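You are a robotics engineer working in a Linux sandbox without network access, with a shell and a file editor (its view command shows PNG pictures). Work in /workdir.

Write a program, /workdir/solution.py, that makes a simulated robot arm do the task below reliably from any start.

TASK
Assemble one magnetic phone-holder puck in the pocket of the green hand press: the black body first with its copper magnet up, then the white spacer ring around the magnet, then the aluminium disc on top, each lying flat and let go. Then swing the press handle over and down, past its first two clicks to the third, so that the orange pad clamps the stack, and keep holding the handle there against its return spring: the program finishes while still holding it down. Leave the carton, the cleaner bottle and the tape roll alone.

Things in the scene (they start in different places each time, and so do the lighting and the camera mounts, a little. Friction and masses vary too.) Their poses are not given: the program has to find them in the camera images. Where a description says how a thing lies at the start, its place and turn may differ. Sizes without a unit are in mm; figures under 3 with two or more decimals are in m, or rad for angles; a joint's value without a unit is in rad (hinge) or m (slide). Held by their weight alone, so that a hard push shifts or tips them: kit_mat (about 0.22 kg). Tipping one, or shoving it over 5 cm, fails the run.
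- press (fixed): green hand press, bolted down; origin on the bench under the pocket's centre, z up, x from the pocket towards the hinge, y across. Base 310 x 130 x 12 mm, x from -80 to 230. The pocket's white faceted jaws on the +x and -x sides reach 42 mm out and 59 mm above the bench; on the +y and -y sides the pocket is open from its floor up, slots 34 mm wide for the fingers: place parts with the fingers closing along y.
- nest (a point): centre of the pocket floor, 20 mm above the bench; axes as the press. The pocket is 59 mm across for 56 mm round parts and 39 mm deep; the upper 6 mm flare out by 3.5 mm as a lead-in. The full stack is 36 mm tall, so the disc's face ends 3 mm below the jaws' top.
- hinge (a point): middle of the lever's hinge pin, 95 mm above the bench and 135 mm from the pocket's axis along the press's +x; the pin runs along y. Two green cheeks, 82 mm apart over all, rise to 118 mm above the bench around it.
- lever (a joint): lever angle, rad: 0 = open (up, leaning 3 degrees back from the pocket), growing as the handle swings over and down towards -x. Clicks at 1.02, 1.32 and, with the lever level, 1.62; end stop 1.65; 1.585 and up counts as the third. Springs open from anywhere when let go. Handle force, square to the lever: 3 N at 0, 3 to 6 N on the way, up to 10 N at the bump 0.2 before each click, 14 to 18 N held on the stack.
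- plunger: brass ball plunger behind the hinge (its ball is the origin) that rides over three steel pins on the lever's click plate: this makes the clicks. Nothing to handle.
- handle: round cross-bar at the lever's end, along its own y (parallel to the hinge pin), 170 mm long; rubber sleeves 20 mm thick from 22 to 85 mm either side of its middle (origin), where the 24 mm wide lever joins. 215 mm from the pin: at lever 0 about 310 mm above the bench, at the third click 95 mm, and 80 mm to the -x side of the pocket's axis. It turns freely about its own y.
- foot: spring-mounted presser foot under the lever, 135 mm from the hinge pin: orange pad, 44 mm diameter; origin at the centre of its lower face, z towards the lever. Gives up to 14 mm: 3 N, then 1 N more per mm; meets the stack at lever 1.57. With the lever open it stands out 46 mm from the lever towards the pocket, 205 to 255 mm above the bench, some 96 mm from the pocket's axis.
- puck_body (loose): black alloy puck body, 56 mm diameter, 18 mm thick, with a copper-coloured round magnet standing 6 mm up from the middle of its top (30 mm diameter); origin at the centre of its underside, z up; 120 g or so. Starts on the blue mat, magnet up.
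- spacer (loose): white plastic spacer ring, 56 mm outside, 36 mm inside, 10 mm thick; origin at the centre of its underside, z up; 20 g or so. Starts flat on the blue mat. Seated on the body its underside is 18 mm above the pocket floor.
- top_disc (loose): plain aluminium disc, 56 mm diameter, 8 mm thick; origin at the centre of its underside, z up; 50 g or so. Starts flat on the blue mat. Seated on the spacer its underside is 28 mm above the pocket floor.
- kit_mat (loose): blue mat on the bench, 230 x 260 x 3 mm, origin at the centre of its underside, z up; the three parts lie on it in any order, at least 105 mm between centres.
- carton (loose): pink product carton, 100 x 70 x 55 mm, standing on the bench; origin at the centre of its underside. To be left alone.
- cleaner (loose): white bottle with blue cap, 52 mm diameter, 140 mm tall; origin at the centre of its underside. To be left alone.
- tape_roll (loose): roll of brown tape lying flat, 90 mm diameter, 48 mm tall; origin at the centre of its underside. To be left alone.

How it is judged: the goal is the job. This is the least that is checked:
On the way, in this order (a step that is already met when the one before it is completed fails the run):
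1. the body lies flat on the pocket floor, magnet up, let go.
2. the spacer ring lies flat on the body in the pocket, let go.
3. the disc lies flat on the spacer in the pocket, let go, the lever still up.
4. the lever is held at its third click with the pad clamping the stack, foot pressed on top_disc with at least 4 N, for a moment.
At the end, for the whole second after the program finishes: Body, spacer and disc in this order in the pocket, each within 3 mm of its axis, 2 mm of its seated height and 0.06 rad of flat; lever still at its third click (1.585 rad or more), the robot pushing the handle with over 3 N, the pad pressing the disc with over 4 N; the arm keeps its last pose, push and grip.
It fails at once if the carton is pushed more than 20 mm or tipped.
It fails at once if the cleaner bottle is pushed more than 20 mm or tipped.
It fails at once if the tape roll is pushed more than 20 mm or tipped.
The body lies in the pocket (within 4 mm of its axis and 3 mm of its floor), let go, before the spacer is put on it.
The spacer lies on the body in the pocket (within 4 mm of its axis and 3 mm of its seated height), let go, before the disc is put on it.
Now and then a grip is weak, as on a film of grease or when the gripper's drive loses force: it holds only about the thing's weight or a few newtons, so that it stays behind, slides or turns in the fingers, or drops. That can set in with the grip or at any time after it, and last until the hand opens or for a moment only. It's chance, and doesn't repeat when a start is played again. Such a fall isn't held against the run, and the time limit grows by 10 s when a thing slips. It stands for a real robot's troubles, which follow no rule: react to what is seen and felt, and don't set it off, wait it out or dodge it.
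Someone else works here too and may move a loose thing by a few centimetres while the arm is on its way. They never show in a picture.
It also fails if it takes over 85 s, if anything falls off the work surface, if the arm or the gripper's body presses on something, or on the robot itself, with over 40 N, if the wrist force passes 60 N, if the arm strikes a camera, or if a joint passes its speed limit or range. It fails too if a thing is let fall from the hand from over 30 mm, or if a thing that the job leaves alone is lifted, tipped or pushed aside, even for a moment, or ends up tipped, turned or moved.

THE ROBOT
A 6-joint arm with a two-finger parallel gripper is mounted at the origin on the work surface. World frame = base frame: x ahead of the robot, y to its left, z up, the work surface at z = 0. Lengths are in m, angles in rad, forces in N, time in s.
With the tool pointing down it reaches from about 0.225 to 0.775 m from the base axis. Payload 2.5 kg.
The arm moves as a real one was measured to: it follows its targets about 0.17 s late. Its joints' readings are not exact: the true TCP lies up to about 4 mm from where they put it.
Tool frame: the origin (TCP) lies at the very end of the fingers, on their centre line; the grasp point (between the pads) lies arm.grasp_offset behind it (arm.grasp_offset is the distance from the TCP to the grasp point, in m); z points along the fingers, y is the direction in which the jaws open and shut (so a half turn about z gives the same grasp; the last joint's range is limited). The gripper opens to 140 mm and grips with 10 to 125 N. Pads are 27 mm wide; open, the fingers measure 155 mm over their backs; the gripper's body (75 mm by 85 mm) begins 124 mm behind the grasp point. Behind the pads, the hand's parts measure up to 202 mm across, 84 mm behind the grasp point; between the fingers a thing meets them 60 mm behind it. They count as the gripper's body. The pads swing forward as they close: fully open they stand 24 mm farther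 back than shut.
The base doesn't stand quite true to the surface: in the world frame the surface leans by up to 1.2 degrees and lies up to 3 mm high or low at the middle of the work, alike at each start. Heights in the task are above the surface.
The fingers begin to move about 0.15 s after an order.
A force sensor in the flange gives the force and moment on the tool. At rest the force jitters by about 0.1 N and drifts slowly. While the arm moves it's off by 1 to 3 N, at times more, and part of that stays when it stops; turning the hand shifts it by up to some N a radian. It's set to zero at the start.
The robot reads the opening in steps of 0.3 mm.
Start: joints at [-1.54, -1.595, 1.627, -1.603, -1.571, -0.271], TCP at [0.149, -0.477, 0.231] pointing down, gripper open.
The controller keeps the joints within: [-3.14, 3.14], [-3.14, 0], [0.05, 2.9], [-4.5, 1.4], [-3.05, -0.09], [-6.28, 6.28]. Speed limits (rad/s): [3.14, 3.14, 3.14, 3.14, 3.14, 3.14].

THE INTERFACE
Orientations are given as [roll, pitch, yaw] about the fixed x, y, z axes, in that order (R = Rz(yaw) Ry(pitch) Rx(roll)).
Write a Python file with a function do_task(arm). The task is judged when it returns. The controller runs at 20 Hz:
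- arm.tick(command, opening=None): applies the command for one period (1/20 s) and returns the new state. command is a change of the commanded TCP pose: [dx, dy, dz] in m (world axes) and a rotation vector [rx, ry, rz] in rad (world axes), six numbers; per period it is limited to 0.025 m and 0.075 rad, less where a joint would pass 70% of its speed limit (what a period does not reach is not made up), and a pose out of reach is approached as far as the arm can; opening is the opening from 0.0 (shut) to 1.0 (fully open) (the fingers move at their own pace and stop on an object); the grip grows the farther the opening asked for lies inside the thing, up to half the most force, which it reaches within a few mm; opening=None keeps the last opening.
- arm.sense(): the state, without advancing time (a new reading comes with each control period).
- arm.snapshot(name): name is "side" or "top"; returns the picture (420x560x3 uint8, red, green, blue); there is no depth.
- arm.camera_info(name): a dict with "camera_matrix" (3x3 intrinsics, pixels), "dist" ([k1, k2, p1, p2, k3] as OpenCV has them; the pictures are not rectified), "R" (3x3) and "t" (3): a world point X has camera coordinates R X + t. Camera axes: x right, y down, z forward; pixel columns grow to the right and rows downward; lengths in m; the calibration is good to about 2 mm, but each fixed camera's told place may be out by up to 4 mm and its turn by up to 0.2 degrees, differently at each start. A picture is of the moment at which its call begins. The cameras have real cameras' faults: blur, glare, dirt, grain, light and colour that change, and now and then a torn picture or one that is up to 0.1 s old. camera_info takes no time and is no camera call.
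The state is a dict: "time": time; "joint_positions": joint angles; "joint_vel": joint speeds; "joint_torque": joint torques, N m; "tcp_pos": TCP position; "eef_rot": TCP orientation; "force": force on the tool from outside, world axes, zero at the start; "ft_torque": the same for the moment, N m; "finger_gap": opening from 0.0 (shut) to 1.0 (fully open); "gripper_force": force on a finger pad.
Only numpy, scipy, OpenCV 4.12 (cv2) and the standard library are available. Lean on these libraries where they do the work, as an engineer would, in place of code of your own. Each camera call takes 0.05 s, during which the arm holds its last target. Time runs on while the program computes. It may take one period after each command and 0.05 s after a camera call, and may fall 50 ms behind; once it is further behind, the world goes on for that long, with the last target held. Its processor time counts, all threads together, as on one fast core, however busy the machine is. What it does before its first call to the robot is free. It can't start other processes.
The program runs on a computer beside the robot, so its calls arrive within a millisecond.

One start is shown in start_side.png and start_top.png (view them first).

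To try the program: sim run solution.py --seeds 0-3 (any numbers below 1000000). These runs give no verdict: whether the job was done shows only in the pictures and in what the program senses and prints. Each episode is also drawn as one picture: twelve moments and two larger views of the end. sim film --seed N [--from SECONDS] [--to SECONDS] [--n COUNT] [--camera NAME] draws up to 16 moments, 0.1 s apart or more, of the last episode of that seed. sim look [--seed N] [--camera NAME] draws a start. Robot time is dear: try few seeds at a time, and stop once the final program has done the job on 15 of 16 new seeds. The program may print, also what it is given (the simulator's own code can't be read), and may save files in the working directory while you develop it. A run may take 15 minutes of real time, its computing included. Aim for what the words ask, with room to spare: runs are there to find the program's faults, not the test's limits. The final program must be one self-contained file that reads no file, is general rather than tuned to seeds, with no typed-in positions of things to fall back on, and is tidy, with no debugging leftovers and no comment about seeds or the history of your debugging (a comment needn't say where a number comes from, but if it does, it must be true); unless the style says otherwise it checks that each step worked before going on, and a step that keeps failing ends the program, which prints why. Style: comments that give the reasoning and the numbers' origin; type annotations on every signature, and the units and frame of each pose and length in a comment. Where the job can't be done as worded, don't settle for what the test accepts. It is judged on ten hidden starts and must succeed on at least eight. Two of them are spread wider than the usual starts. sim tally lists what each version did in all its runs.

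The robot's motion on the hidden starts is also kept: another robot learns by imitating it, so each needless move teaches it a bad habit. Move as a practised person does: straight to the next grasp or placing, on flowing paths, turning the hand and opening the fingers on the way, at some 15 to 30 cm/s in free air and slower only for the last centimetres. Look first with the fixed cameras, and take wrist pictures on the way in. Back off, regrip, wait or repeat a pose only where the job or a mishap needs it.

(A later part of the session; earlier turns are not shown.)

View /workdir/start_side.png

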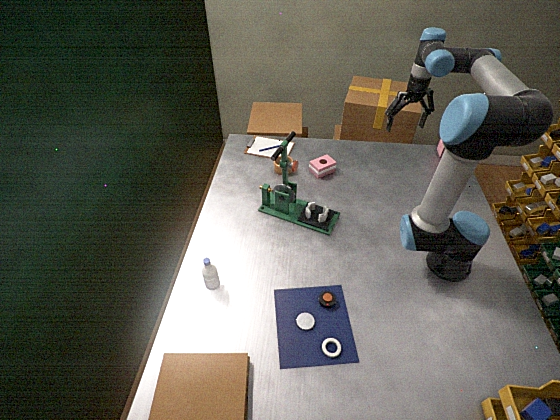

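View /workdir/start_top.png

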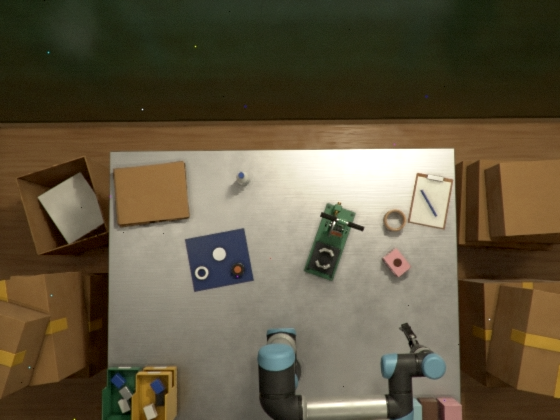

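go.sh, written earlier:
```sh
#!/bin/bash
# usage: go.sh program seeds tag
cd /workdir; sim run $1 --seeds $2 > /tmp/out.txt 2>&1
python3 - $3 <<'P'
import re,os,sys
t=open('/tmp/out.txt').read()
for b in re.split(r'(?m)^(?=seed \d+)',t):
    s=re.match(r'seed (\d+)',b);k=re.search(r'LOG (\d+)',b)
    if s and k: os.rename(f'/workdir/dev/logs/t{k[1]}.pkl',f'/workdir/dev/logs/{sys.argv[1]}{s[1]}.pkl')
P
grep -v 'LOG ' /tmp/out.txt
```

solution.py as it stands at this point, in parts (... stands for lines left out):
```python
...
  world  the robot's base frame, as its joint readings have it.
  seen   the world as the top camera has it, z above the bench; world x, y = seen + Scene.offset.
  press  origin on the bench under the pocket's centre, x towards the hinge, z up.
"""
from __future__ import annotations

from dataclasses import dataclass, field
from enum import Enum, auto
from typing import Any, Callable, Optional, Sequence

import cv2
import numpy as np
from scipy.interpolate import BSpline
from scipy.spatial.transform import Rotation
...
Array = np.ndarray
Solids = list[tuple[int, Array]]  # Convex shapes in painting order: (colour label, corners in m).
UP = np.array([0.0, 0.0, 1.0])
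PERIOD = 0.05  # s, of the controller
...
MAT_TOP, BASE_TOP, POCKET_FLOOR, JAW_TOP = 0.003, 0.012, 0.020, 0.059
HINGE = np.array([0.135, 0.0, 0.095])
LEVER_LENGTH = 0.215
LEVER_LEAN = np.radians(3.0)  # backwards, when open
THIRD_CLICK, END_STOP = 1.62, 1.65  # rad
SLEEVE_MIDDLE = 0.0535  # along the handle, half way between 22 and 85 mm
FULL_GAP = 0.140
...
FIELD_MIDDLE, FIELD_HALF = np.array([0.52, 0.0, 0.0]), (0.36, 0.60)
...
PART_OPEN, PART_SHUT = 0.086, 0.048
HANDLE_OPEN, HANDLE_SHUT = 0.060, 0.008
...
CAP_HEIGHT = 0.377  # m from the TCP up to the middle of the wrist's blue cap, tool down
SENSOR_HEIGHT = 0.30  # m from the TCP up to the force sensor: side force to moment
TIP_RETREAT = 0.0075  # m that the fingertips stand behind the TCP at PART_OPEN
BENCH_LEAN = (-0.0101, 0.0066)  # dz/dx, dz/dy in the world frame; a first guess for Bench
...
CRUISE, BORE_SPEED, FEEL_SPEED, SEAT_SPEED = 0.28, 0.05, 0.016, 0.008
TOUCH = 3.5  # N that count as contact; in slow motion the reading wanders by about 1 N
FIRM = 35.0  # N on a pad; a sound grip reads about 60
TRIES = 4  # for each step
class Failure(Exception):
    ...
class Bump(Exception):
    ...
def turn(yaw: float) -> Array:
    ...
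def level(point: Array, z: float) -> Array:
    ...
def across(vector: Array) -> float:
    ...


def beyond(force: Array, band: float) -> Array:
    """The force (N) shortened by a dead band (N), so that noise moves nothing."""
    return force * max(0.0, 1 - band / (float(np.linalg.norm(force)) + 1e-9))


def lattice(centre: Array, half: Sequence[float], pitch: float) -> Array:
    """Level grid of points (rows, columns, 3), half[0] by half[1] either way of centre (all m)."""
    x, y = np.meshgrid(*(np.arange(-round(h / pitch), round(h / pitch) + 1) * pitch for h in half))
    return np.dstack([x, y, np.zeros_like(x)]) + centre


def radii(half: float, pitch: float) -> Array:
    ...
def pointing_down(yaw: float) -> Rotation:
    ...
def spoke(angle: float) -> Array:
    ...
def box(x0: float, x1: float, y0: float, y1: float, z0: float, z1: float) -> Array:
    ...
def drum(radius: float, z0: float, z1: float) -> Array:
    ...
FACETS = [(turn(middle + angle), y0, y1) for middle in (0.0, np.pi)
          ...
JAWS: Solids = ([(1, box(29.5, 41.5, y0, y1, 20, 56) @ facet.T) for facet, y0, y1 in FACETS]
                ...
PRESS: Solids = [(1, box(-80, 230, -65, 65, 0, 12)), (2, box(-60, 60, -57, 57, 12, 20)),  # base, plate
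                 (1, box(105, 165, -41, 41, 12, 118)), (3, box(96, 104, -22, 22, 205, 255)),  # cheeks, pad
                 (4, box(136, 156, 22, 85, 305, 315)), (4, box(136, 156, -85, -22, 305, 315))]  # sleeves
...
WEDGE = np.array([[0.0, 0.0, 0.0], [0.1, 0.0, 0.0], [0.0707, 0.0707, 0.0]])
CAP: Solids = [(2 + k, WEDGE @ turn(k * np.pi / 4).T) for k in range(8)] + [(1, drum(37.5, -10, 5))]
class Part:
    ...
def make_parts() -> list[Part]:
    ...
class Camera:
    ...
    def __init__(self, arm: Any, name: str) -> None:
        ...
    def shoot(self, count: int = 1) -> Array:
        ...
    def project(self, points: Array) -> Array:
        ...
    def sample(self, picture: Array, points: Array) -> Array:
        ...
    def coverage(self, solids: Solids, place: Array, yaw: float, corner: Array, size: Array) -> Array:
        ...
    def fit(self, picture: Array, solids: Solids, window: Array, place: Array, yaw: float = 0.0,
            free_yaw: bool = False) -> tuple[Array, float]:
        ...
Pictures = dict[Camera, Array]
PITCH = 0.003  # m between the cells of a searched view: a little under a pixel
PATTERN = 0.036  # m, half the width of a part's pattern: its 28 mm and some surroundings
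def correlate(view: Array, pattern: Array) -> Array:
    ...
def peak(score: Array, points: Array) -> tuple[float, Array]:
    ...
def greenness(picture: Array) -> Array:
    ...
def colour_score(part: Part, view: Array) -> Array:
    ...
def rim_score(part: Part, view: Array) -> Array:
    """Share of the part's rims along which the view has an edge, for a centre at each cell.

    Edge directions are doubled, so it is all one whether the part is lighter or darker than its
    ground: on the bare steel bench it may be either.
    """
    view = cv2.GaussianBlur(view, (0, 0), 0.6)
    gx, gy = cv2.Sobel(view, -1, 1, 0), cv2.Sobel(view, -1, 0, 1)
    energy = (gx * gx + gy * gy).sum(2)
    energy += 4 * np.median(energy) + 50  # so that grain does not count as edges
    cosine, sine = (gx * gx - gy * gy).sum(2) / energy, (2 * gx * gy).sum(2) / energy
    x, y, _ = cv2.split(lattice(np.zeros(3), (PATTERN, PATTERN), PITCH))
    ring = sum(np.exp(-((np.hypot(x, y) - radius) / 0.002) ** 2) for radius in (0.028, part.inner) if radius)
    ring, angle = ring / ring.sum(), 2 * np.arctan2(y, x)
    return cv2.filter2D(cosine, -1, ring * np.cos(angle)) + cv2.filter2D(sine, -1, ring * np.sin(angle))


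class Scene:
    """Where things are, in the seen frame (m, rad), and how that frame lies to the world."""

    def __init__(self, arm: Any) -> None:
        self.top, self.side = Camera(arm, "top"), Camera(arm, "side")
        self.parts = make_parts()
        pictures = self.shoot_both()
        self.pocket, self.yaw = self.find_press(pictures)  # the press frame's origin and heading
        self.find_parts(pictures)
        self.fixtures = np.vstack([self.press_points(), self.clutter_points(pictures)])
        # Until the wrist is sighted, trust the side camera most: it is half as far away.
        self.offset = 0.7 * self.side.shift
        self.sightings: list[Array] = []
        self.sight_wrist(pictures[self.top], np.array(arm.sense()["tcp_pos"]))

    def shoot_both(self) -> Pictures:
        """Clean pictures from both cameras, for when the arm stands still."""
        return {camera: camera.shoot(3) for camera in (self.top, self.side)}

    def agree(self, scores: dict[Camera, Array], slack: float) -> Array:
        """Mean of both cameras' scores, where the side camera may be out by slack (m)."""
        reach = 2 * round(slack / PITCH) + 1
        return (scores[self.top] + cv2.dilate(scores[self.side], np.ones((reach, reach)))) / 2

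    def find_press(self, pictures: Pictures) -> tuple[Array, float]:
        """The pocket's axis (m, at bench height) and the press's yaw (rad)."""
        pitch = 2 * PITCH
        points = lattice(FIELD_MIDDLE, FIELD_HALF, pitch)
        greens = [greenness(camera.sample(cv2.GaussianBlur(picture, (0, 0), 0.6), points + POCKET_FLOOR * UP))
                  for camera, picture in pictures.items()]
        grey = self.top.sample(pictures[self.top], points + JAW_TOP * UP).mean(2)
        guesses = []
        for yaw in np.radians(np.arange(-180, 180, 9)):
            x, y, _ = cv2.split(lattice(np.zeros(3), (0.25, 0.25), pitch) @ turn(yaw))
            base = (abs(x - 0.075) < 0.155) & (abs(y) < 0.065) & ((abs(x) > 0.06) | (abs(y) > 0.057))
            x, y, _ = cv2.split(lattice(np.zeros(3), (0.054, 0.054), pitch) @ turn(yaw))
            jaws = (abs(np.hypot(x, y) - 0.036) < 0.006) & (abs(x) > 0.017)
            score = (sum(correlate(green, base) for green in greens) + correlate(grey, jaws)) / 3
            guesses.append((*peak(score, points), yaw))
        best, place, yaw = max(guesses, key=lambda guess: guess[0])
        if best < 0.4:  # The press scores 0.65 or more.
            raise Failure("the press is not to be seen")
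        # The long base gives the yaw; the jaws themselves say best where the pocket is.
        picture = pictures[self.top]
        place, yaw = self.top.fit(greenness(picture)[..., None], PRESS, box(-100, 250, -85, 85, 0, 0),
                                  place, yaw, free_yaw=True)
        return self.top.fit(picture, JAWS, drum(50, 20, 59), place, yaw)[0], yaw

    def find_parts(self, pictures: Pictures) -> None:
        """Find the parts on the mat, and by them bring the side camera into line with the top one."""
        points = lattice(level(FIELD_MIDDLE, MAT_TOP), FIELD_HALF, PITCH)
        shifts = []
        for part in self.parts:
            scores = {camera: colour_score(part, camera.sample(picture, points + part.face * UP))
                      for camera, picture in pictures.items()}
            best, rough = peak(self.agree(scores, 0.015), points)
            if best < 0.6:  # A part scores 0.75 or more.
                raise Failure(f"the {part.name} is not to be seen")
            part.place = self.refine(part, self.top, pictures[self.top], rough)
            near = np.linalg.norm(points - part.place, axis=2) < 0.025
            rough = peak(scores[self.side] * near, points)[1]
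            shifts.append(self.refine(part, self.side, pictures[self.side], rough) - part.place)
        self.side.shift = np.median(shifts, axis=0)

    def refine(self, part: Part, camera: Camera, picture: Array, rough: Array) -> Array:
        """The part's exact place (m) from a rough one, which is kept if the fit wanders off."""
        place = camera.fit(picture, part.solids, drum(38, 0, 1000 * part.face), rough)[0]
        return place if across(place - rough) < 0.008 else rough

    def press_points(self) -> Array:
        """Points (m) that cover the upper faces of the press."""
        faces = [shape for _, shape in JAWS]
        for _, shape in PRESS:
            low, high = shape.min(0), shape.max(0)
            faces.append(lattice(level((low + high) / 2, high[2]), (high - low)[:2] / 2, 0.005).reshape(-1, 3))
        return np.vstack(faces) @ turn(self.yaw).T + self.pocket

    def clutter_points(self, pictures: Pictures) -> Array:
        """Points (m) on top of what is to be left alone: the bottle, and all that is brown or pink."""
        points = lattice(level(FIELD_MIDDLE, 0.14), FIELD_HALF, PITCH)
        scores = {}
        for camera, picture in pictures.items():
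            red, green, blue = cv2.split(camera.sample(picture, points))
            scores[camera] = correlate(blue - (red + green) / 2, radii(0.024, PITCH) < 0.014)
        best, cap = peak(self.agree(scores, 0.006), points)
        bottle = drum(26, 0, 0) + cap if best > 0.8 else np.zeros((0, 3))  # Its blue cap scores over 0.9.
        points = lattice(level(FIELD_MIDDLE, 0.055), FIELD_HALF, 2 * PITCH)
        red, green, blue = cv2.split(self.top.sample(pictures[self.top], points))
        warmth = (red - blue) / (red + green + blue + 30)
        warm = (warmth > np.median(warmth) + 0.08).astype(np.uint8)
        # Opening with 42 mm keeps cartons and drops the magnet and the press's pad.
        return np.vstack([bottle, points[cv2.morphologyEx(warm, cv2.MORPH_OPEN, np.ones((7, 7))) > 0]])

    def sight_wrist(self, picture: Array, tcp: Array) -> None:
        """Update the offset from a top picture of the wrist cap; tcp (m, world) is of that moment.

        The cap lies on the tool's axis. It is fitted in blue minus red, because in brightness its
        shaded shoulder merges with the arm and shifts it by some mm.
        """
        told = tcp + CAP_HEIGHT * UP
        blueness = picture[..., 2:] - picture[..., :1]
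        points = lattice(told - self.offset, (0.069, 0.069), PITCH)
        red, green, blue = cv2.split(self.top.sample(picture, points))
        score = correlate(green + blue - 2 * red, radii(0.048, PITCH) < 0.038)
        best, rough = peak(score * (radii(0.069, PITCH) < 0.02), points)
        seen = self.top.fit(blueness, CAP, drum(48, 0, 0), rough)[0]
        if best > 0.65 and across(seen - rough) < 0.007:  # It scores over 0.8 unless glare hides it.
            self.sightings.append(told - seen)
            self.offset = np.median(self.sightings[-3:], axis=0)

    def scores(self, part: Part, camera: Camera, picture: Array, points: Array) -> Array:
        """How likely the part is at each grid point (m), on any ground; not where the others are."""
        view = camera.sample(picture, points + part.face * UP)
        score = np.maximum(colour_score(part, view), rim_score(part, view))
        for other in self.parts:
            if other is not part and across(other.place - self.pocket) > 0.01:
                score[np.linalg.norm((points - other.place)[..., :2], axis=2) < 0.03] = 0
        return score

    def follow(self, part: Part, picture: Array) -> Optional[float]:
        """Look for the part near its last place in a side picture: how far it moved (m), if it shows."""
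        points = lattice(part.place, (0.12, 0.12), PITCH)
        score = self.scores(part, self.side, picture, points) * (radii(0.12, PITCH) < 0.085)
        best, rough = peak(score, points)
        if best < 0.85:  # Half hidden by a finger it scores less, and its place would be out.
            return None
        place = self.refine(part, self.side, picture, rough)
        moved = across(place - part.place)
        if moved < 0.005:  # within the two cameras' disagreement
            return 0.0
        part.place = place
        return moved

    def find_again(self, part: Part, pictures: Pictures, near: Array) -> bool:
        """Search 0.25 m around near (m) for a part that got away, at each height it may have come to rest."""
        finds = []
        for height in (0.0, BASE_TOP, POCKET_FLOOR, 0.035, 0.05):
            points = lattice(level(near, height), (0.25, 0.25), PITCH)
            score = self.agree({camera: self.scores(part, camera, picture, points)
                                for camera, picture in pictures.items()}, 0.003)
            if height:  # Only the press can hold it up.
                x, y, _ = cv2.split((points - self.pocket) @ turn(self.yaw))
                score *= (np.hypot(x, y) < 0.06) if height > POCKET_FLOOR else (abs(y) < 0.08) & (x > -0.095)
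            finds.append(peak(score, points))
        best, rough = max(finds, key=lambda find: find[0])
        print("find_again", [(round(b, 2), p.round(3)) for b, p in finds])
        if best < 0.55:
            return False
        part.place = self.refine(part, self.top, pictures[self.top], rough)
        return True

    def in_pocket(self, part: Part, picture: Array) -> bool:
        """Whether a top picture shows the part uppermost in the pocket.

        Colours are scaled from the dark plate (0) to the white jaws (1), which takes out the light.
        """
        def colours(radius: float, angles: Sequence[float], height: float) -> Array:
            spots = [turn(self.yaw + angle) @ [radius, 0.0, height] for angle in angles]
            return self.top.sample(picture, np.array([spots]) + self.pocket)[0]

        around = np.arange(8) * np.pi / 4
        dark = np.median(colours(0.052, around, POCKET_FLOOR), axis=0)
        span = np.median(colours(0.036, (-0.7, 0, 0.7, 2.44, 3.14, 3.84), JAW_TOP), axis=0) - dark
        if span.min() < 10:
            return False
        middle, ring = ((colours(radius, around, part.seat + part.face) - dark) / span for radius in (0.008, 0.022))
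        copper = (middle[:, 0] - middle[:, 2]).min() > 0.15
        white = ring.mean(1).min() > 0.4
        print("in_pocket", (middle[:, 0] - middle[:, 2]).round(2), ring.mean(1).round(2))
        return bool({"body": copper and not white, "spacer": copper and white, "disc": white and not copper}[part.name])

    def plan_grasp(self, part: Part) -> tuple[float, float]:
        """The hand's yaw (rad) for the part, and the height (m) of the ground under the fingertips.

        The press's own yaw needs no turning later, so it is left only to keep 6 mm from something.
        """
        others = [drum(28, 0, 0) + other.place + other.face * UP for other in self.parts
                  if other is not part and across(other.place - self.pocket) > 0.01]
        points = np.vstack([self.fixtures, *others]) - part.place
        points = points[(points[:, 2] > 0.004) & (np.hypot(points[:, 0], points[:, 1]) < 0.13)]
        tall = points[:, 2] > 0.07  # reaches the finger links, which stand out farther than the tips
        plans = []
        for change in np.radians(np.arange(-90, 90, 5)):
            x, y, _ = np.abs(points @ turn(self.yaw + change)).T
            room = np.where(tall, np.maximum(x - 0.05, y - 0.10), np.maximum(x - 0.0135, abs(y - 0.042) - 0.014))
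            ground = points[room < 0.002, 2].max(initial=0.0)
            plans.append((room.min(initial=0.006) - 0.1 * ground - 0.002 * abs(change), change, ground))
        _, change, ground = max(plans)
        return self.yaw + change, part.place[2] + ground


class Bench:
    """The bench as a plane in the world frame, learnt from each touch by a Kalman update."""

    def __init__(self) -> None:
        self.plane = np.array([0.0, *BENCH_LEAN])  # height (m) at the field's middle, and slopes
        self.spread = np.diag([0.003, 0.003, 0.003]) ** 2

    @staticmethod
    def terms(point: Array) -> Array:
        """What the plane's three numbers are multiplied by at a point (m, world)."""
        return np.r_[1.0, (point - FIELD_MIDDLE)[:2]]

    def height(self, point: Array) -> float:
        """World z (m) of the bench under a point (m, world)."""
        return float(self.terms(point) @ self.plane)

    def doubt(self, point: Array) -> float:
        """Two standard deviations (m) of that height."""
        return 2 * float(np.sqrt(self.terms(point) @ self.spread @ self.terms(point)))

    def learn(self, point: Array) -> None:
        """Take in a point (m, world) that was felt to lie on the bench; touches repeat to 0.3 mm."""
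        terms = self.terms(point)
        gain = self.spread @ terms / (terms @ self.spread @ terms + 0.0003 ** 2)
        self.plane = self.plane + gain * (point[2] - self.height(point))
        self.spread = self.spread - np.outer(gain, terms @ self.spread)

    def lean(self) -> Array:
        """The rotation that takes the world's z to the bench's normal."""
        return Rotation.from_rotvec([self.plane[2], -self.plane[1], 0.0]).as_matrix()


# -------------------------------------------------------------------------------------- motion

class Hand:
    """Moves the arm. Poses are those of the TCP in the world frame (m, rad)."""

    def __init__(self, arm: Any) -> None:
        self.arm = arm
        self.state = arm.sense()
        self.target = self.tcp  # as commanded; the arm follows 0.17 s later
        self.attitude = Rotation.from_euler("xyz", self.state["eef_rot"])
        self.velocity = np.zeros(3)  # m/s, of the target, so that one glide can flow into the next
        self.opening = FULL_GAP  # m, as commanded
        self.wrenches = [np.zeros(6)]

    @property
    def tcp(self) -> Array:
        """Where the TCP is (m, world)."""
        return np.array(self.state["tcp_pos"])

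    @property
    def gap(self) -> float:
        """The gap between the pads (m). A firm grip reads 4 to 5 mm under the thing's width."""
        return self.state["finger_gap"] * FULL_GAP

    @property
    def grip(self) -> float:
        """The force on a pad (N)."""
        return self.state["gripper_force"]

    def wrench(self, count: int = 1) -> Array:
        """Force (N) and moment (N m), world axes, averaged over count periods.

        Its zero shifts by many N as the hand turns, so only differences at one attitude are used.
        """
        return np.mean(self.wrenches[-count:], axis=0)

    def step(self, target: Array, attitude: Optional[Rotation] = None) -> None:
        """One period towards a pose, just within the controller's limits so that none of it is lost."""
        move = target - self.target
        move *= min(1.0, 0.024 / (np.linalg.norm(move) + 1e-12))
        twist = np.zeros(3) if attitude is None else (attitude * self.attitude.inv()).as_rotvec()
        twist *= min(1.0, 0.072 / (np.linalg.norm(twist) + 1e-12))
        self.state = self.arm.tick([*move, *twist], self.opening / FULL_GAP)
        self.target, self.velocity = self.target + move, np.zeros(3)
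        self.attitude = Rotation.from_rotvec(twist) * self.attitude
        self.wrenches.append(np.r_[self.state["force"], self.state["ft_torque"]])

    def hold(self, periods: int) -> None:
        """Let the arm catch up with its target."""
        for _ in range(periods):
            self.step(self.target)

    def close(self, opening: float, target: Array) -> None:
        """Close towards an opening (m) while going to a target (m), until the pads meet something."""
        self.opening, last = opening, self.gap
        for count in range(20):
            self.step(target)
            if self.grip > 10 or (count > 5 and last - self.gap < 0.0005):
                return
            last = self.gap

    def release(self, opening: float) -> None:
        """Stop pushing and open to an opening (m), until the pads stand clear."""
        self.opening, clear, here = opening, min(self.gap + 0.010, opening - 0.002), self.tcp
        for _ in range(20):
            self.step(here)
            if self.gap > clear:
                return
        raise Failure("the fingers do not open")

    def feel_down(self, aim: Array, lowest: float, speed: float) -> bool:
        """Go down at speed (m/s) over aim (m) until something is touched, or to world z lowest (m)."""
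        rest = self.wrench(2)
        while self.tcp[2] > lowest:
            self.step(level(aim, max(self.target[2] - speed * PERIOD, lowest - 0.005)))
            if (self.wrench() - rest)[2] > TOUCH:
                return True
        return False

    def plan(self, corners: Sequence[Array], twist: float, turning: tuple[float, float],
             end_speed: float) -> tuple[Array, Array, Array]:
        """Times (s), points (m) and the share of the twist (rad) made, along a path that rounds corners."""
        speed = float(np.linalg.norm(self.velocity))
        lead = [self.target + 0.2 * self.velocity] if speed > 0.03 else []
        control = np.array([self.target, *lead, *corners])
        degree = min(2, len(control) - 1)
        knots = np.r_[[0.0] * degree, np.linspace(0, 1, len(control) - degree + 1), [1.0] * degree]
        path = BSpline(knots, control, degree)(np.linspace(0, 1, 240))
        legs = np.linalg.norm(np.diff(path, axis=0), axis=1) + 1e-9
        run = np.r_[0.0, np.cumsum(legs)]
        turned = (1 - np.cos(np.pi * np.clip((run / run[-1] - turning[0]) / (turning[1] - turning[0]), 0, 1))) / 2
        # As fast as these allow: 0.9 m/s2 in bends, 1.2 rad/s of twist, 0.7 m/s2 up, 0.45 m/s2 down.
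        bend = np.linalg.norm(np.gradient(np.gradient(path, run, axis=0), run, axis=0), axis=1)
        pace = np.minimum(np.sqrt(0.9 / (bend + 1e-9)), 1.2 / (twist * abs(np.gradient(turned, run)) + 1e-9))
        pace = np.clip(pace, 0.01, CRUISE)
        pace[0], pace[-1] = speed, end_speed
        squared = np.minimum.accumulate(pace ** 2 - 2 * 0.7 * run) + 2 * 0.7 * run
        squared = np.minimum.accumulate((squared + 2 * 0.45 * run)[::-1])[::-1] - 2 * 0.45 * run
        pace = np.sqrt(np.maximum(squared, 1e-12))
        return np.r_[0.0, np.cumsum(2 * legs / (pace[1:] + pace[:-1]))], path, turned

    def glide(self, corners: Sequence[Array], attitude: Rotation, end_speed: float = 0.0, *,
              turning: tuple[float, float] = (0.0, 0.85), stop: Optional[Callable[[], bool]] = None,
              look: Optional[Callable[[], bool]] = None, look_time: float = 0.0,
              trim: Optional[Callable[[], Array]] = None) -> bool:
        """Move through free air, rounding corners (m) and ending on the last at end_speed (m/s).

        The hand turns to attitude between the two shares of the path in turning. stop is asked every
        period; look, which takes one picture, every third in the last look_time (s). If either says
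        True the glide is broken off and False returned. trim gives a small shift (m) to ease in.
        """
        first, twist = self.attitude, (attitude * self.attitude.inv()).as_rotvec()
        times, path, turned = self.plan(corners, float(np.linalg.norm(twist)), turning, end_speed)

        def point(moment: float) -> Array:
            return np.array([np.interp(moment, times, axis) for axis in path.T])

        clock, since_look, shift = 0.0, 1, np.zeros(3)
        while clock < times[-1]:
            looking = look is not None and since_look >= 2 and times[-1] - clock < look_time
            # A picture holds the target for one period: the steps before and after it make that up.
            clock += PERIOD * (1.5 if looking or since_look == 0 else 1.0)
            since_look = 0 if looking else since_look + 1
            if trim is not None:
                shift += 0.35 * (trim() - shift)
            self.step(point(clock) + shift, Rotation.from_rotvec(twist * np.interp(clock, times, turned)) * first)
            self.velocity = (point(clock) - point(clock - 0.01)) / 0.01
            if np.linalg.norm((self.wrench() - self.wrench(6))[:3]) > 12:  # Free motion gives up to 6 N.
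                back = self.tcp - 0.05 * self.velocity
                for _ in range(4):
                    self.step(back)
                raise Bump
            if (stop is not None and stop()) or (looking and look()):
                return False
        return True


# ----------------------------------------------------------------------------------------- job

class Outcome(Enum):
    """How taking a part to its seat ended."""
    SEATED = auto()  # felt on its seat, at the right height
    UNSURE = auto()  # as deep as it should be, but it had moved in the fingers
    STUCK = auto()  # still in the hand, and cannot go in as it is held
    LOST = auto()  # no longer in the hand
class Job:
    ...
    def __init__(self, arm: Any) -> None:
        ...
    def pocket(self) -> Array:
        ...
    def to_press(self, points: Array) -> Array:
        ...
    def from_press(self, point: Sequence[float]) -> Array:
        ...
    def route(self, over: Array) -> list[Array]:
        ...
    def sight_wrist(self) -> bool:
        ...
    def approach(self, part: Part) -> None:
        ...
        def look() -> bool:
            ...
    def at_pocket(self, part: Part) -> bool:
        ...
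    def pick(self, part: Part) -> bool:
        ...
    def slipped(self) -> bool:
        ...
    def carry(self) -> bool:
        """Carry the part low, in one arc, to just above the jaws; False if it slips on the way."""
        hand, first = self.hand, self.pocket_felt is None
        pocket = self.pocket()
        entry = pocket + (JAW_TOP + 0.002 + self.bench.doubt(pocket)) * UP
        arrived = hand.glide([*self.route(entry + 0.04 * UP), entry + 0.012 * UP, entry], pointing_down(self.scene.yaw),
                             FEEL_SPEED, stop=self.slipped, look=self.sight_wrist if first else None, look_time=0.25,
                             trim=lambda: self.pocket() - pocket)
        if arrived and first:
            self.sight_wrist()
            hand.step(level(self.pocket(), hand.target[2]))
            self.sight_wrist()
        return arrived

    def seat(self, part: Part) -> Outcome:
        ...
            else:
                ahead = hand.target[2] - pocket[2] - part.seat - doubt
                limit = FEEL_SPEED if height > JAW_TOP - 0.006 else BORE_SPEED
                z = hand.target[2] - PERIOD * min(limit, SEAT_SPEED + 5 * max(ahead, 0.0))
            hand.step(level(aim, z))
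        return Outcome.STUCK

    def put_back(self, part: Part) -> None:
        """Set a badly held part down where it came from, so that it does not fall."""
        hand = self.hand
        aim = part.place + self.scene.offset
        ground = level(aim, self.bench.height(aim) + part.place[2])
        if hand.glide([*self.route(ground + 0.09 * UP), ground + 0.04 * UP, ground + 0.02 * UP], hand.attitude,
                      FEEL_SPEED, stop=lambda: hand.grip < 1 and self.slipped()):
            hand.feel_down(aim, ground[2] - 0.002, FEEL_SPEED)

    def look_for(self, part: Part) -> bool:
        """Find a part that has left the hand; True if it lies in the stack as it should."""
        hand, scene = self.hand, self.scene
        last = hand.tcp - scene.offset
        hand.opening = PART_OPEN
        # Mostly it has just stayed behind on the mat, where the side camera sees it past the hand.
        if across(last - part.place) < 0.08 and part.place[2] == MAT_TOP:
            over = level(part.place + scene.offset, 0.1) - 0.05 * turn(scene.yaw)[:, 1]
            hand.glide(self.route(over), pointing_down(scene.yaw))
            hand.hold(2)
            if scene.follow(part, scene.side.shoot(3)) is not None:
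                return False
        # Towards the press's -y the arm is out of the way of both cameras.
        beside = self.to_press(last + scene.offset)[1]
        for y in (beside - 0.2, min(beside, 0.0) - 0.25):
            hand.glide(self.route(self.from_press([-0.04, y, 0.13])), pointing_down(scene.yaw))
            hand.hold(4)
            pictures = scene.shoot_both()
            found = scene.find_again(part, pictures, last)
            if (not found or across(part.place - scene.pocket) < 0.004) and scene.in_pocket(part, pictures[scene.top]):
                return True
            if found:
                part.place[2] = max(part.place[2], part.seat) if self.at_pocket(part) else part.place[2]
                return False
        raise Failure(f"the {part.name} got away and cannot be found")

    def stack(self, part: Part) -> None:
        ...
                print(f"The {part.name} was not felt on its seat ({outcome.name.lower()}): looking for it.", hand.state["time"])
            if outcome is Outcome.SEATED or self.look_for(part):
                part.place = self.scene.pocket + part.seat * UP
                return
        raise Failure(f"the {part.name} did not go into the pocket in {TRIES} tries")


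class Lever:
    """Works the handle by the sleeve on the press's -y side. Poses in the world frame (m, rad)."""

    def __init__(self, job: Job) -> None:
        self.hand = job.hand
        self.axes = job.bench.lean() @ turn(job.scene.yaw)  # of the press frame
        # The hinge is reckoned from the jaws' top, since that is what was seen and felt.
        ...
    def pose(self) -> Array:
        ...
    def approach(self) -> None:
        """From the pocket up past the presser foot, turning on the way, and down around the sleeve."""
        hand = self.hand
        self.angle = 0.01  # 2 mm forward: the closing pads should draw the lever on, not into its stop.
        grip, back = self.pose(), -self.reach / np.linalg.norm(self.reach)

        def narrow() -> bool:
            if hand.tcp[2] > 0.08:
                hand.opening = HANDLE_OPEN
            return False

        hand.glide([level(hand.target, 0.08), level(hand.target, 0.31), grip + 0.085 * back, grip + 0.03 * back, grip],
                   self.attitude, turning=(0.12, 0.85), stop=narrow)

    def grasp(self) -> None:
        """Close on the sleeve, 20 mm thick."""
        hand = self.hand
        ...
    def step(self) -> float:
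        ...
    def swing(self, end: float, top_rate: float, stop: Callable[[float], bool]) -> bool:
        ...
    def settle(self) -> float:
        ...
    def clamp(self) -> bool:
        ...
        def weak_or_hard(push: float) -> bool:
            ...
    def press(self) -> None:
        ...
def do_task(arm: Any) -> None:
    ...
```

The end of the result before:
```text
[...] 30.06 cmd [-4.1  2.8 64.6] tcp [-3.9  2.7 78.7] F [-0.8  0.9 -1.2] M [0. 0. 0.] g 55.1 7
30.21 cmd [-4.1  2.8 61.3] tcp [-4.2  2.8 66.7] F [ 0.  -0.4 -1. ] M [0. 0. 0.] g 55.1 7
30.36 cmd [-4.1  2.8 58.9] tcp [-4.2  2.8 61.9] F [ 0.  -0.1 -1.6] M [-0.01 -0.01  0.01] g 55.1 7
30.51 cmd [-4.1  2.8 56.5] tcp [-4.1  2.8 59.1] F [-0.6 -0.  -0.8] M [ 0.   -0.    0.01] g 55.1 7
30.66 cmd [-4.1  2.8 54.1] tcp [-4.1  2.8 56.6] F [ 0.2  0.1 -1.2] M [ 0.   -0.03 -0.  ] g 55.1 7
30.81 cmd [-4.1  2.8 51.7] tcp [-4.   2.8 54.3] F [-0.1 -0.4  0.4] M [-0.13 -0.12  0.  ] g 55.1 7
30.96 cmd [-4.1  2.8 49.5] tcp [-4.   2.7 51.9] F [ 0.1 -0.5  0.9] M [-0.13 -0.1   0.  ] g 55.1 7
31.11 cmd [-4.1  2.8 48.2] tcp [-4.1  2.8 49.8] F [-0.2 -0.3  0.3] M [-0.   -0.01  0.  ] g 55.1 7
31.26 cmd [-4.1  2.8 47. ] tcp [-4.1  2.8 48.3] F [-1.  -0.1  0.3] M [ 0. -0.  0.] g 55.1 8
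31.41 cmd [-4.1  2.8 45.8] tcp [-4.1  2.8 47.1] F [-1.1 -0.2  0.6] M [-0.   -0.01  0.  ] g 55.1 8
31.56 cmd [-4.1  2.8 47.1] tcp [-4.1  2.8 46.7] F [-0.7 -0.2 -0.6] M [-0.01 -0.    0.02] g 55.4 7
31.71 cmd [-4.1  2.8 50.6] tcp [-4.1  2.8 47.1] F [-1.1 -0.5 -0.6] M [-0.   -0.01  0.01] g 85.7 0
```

```bash
cd /workdir; python3 - <<'E'
s=open('solution.py').read()
def rep(a,b):
    global s
    assert s.count(a)==1,(s.count(a),a)
    s=s.replace(a,b)
def between(a,b,new):
    global s
    i=s.index(a);j=s.index(b,i);s=s[:i]+new+s[j:]
between('        self.opening, last = opening, self.gap','    def release','''        self.opening, wide = opening, self.gap
        for _ in range(20):
            before = self.gap
            self.step(target)
            # The pads also feel a push on their tips, so their force counts only once they have moved.
            if self.gap < wide - 0.01 and (self.grip > 10 or before - self.gap < 0.0005):
                return
        raise Failure("the fingers do not close")

''')
rep("        clock, since_look, shift = 0.0, 1, np.zeros(3)\n","        clock, since_look, shift, start = 0.0, 1, np.zeros(3), len(self.wrenches)\n")
between("            if np.linalg.norm((self.wrench() - self.wrench(6))","            if (stop is not","""            # Free motion changes the reading by up to 7 N; at the start a contact may still be letting go.
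            jolt = (self.wrenches[-1] - self.wrenches[-4])[:3] if len(self.wrenches) > start + 8 else np.zeros(3)
            if np.linalg.norm(jolt) > 12:
                away = self.tcp + 0.008 * jolt / np.linalg.norm(jolt)
                for _ in range(6):
                    self.step(away)
                raise Bump
""")
between("        arrived = hand.glide([*self.route(entry + 0.04","    def put_back",'''        if across(entry - hand.target) < 0.04:  # It was taken from the jaws.
            corners = [level(hand.target, entry[2] + 0.02), entry + 0.015 * UP, entry]
        else:
            corners = [*self.route(entry + 0.04 * UP), entry + 0.012 * UP, entry]
        # After the first part the pocket's place is known by feel, and the camera is not needed.
        return hand.glide(corners, pointing_down(self.scene.yaw), FEEL_SPEED, stop=self.slipped,
                          look=self.sight_wrist if first else None, look_time=0.5, trim=lambda: self.pocket() - pocket)

    def lower(self, part: Part, start: Array, rest: Array) -> Outcome:
        """Lower the held part over start (m) until it stops, giving way to the lead-in.

        rest is the wrench (N, N m) with the part hanging free.
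        """
        hand, floor, doubt = self.hand, self.bench.height(start), self.bench.doubt(start)
        aim, free_aim = start.copy(), start.copy()
        pressed_at: list[float] = []  # heights (m) since the present contact began
        for _ in range(120):
            load = hand.wrench() - rest
            height = hand.tcp[2] - floor
            to_go = height - part.seat
            pressed_at = [*pressed_at, height] if load[2] > TOUCH else []
            stalled = len(pressed_at) > 5 and pressed_at[-6] - height < 0.00015
            seated = bool(pressed_at) and abs(to_go) < doubt + 0.001
            if self.slipped():
                return Outcome.LOST
            if seated or to_go < -doubt - 0.001 or (stalled and to_go < part.leeway):
                print("seat", seated, part.name, hand.state["time"], round(1e3 * to_go, 1), ((free_aim - self.pocket()) @ turn(self.scene.yaw) * 1e3).round(1), hand.grip)
                # If it had to give way, it now grazes the wall, and the axis lies up to 0.8 mm farther on.
                yielded = free_aim - start
                self.pocket_felt = free_aim + yielded - shorten(yielded, 0.0008)
                if seated:
                    self.bench.learn(hand.tcp - part.seat * UP)
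                return Outcome.SEATED if seated else Outcome.UNSURE
            if stalled:
                print("stalled", part.name, hand.state["time"], round(1e3 * to_go, 1), ((start - self.pocket()) @ turn(self.scene.yaw) * 1e3).round(1), (load[:3] @ turn(self.scene.yaw)).round(1), (load[3:] @ turn(self.scene.yaw)).round(2))
                break
            # The moment shows a side force far more quietly than the force reading does. The arm
            # yields about 0.2 mm per N; a quarter of that each period is stable despite the lag.
            aim += 5e-5 * shorten(np.array([-load[4], load[3], 0.0]) / SENSOR_HEIGHT, 0.7)
            if pressed_at:
                z = hand.tcp[2] - 0.0008  # leans on it with about 10 N
            else:
                free_aim = aim.copy()
                ahead = max(hand.target[2] - floor - part.seat - doubt, 0.0)
                limit = FEEL_SPEED if height > JAW_TOP - 0.006 else BORE_SPEED
                z = hand.target[2] - PERIOD * min(limit, SEAT_SPEED + 5 * ahead)
            hand.step(level(aim, z))
        return Outcome.STUCK

    def seat(self, part: Part) -> Outcome:
        """Put the held part on its seat. If it catches on something flat, try again a little aside."""
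        hand, pocket, rest = self.hand, self.pocket(), self.hand.wrench(2)
        outcome = self.lower(part, pocket, rest)
        # Six tries 5 mm out cover errors up to 8 mm; those along x first, where the slots are tight.
        # In the bore there is only 1.5 mm of room, and only the magnet to catch on.
        for angle in np.radians([0, 180, 60, 240, 120, 300]):
            if outcome is not Outcome.STUCK:
                break
            caught = hand.tcp
            aside = 0.005 if caught[2] - pocket[2] > JAW_TOP - 0.008 else 0.0015
            start = level(pocket + turn(self.scene.yaw + angle) @ [aside, 0.0, 0.0], caught[2] + 0.003)
            for share in (0.0, 0.0, 0.4, 0.8, 1.0, 1.0):
                hand.step(share * start + (1 - share) * level(caught, start[2]))
            outcome = self.lower(part, start, rest)
        return outcome

''')
s=s.replace('beyond(','shorten(')
between('def shorten(','def lattice','''def shorten(vector: Array, length: float) -> Array:
    """The vector shortened by a length in its own unit, but not past zero: a dead band."""
    return vector * max(0.0, 1 - length / (float(np.linalg.norm(vector)) + 1e-9))


''')
rep("def in_pocket(self, part: Part, picture: Array)","def in_pocket(self, part: Part, camera: Camera, picture: Array)")
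rep("Whether a top picture shows","Whether a picture shows")
rep("return self.top.sample(picture, np.array([spots]) + self.pocket)[0]","return camera.sample(picture, np.array([spots]) + self.pocket)[0]")
between("            if height:  # Only","            finds.append","""            x, y, _ = cv2.split((points - self.pocket) @ turn(self.yaw))
            score *= (abs(y) > 0.05) | (x < 0.09)  # The hinge's round parts are not it.
            if height:  # Only the press can hold it up.
                score *= (np.hypot(x, y) < 0.06) if height > POCKET_FLOOR else (abs(y) < 0.08) & (x > -0.095)
""")
rep("if best < 0.55:","if best < 0.62:")
between("    def look_for(","class Lever",'''    def confirm(self, part: Part) -> bool:
        """Rise out of the pocket until the side camera sees under the fingers; whether the part is in."""
        hand, scene = self.hand, self.scene
        hand.glide([level(hand.target, 0.15)], hand.attitude)
        return scene.in_pocket(part, scene.side, scene.side.shoot(3))

    def look_for(self, part: Part) -> bool:
        """Find a part that has left the hand; True if it lies in the stack as it should."""
        hand, scene = self.hand, self.scene
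        last = hand.tcp - scene.offset
        hand.opening = PART_OPEN
        # It may just have stayed behind on the mat, where the side camera sees it past the hand.
        if across(last - part.place) < 0.08 and part.place[2] == MAT_TOP:
            over = level(part.place + scene.offset, 0.1) - 0.05 * turn(scene.yaw)[:, 1]
            hand.glide(self.route(over), hand.attitude)
            if scene.follow(part, scene.side.shoot(3)) is not None:
                return False
        # Towards the press's -y the arm is out of the way of both cameras.
        beside = self.to_press(last + scene.offset)[1]
        for y in (beside - 0.2, min(beside, 0.0) - 0.25):
            hand.glide(self.route(self.from_press([-0.04, y, 0.13])), pointing_down(scene.yaw))
            pictures = scene.shoot_both()
            found = scene.find_again(part, pictures, last)
            central = not found or across(part.place - scene.pocket) < 0.005
            if central and scene.in_pocket(part, scene.top, pictures[scene.top]):
                return True
            if found:
                part.place[2] = max(part.place[2], part.seat) if self.at_pocket(part) else part.place[2]
                return False
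        raise Failure(f"the {part.name} got away and cannot be found")

    def stack(self, part: Part) -> None:
        """Put the part on the stack and let go of it, fetching it again after a mishap."""
        hand = self.hand
        for _ in range(TRIES):
            try:
                outcome = self.seat(part) if self.pick(part) and self.carry() else Outcome.LOST
            except Bump:
                print("bump", hand.state["time"])
                outcome = Outcome.STUCK
            if outcome is not Outcome.SEATED:
                print(f"The {part.name} was not felt on its seat: {outcome.value}.", hand.state["time"])
            if outcome in (Outcome.SEATED, Outcome.UNSURE):
                hand.release(PART_OPEN)
            elif hand.opening == PART_SHUT and (hand.grip > 2 or not self.slipped()):
                self.put_back(part)
                hand.release(PART_OPEN)
            if outcome is Outcome.SEATED or (outcome is Outcome.UNSURE and self.confirm(part)) or self.look_for(part):
                part.place = self.scene.pocket + part.seat * UP
                return
        raise Failure(f"the {part.name} did not go into the pocket in {TRIES} tries")


''')
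between("    SEATED = auto()","class Job",'''    SEATED = "it was felt on its seat, at the right height"
    UNSURE = "it is deep enough, but has moved in the fingers"
    STUCK = "something is in the way"
    LOST = "it has slipped from the grip"


''')
rep("from enum import Enum, auto","from enum import Enum")
between("        hand.glide([level(hand.target, 0.08)","\n    def grasp","""        here = hand.target
        hand.glide([level(here, max(here[2], 0.06) + 0.02), level(here, 0.31), grip + 0.085 * back, grip + 0.03 * back,
                    grip], self.attitude, turning=(0.12, 0.85), stop=narrow)
""")
open('solution.py','w').write(s)
E
dev/go.sh dev/run.py 3,11,14,16 b | cut -c1-190
```

```text
seed 3: ran (32.41 s, 0.21 s of it while the program computed)
  peaks (forces smoothed over 0.04 s; joint_speed as a share of its limit): {'wrist_N': 21.47, 'joint_speed': 0.39}
  printed:
    touch body 5.0083 True 0.3
    seat True body 9.5083 0.4 [0. 0. 0.] 63.3584276586771
    touch spacer 13.1083 True 0.0
    seat True spacer 17.4583 0.0 [0. 0. 0.] 63.50591823154218
    touch disc 21.0083 True 0.1
    seat True disc 25.0583 0.1 [-0.6  0.6  0. ] 62.95590117573738
    handle 28.3583 0.016626000000000002 [1.6 1.2 3.9]
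    clamp 31.1083 7.4 17.2 1.627 [0.0011 0.0009]
    Done: the stack is clamped and the handle held at its third click.
seed 11: ran (32.26 s, 0.31 s of it while the program computed)
  peaks (forces smoothed over 0.04 s; joint_speed as a share of its limit): {'wrist_N': 22.53, 'joint_speed': 0.41}
  printed:
    touch body 5.0167 True 0.4
    seat True body 9.7667 0.8 [0. 0. 0.] 63.49398493766785
    touch spacer 13.3667 True 0.4
    seat True spacer 17.6667 0.4 [0. 0. 0.] 63.0026384316443
    touch disc 21.0167 True -0.0
    seat True disc 24.7667 0.2 [0. 0. 0.] 62.94092148542404
    handle 28.1167 0.016626000000000002 [-1.9  0.6  3.5]
    clamp 30.8667 6.9 15.9 1.626 [0.0026 0.0013]
    Done: the stack is clamped and the handle held at its third click.
seed 14: ran (32.02 s, 0.17 s of it while the program computed)
  peaks (forces smoothed over 0.04 s; joint_speed as a share of its limit): {'wrist_N': 21.02, 'joint_speed': 0.39}
  printed:
    touch body 4.725 True 0.3
    seat True body 9.175 0.9 [-0.3  0.3  0. ] 63.50665703415871
    touch spacer 12.675 True 0.1
    seat True spacer 16.775 0.2 [-0.1  0.   0. ] 62.844088494966854
    touch disc 20.275 True 0.2
    seat True disc 24.675 0.3 [-1.8  0.5  0. ] 62.76777192950249
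    handle 27.975 0.016626000000000002 [2.1 1.5 3.7]
    clamp 30.725 6.9 16.4 1.625 [-0.002   0.0006]
    Done: the stack is clamped and the handle held at its third click.
seed 16: ran (29.56 s, 0.26 s of it while the program computed)
  peaks (forces smoothed over 0.04 s; joint_speed as a share of its limit): {'wrist_N': 21.3, 'joint_speed': 0.39}
  printed:
    touch body 4.5333 True 0.7
    seat True body 8.5833 0.6 [0. 0. 0.] 63.349251821637154
    touch spacer 11.6833 True -0.3
    seat True spacer 15.4333 0.4 [-0.  0.  0.] 62.488291321660654
    touch disc 18.5333 True 0.1
    seat True disc 22.0833 -0.1 [-0.3  0.3  0. ] 63.14964339137077
    handle 25.4333 0.016626000000000002 [2.2 0.8 2.3]
    clamp 28.1833 7.5 16.4 1.626 [0.0018 0.0007]
    Done: the stack is clamped and the handle held at its third click.
seed 3 drawn, picture: /workdir/pics/film_37_3.png
seed 11 drawn, picture: /workdir/pics/film_37_11.png
seed 14 drawn, picture: /workdir/pics/film_37_14.png
seed 16 drawn, picture: /workdir/pics/film_37_16.png
4 run
```

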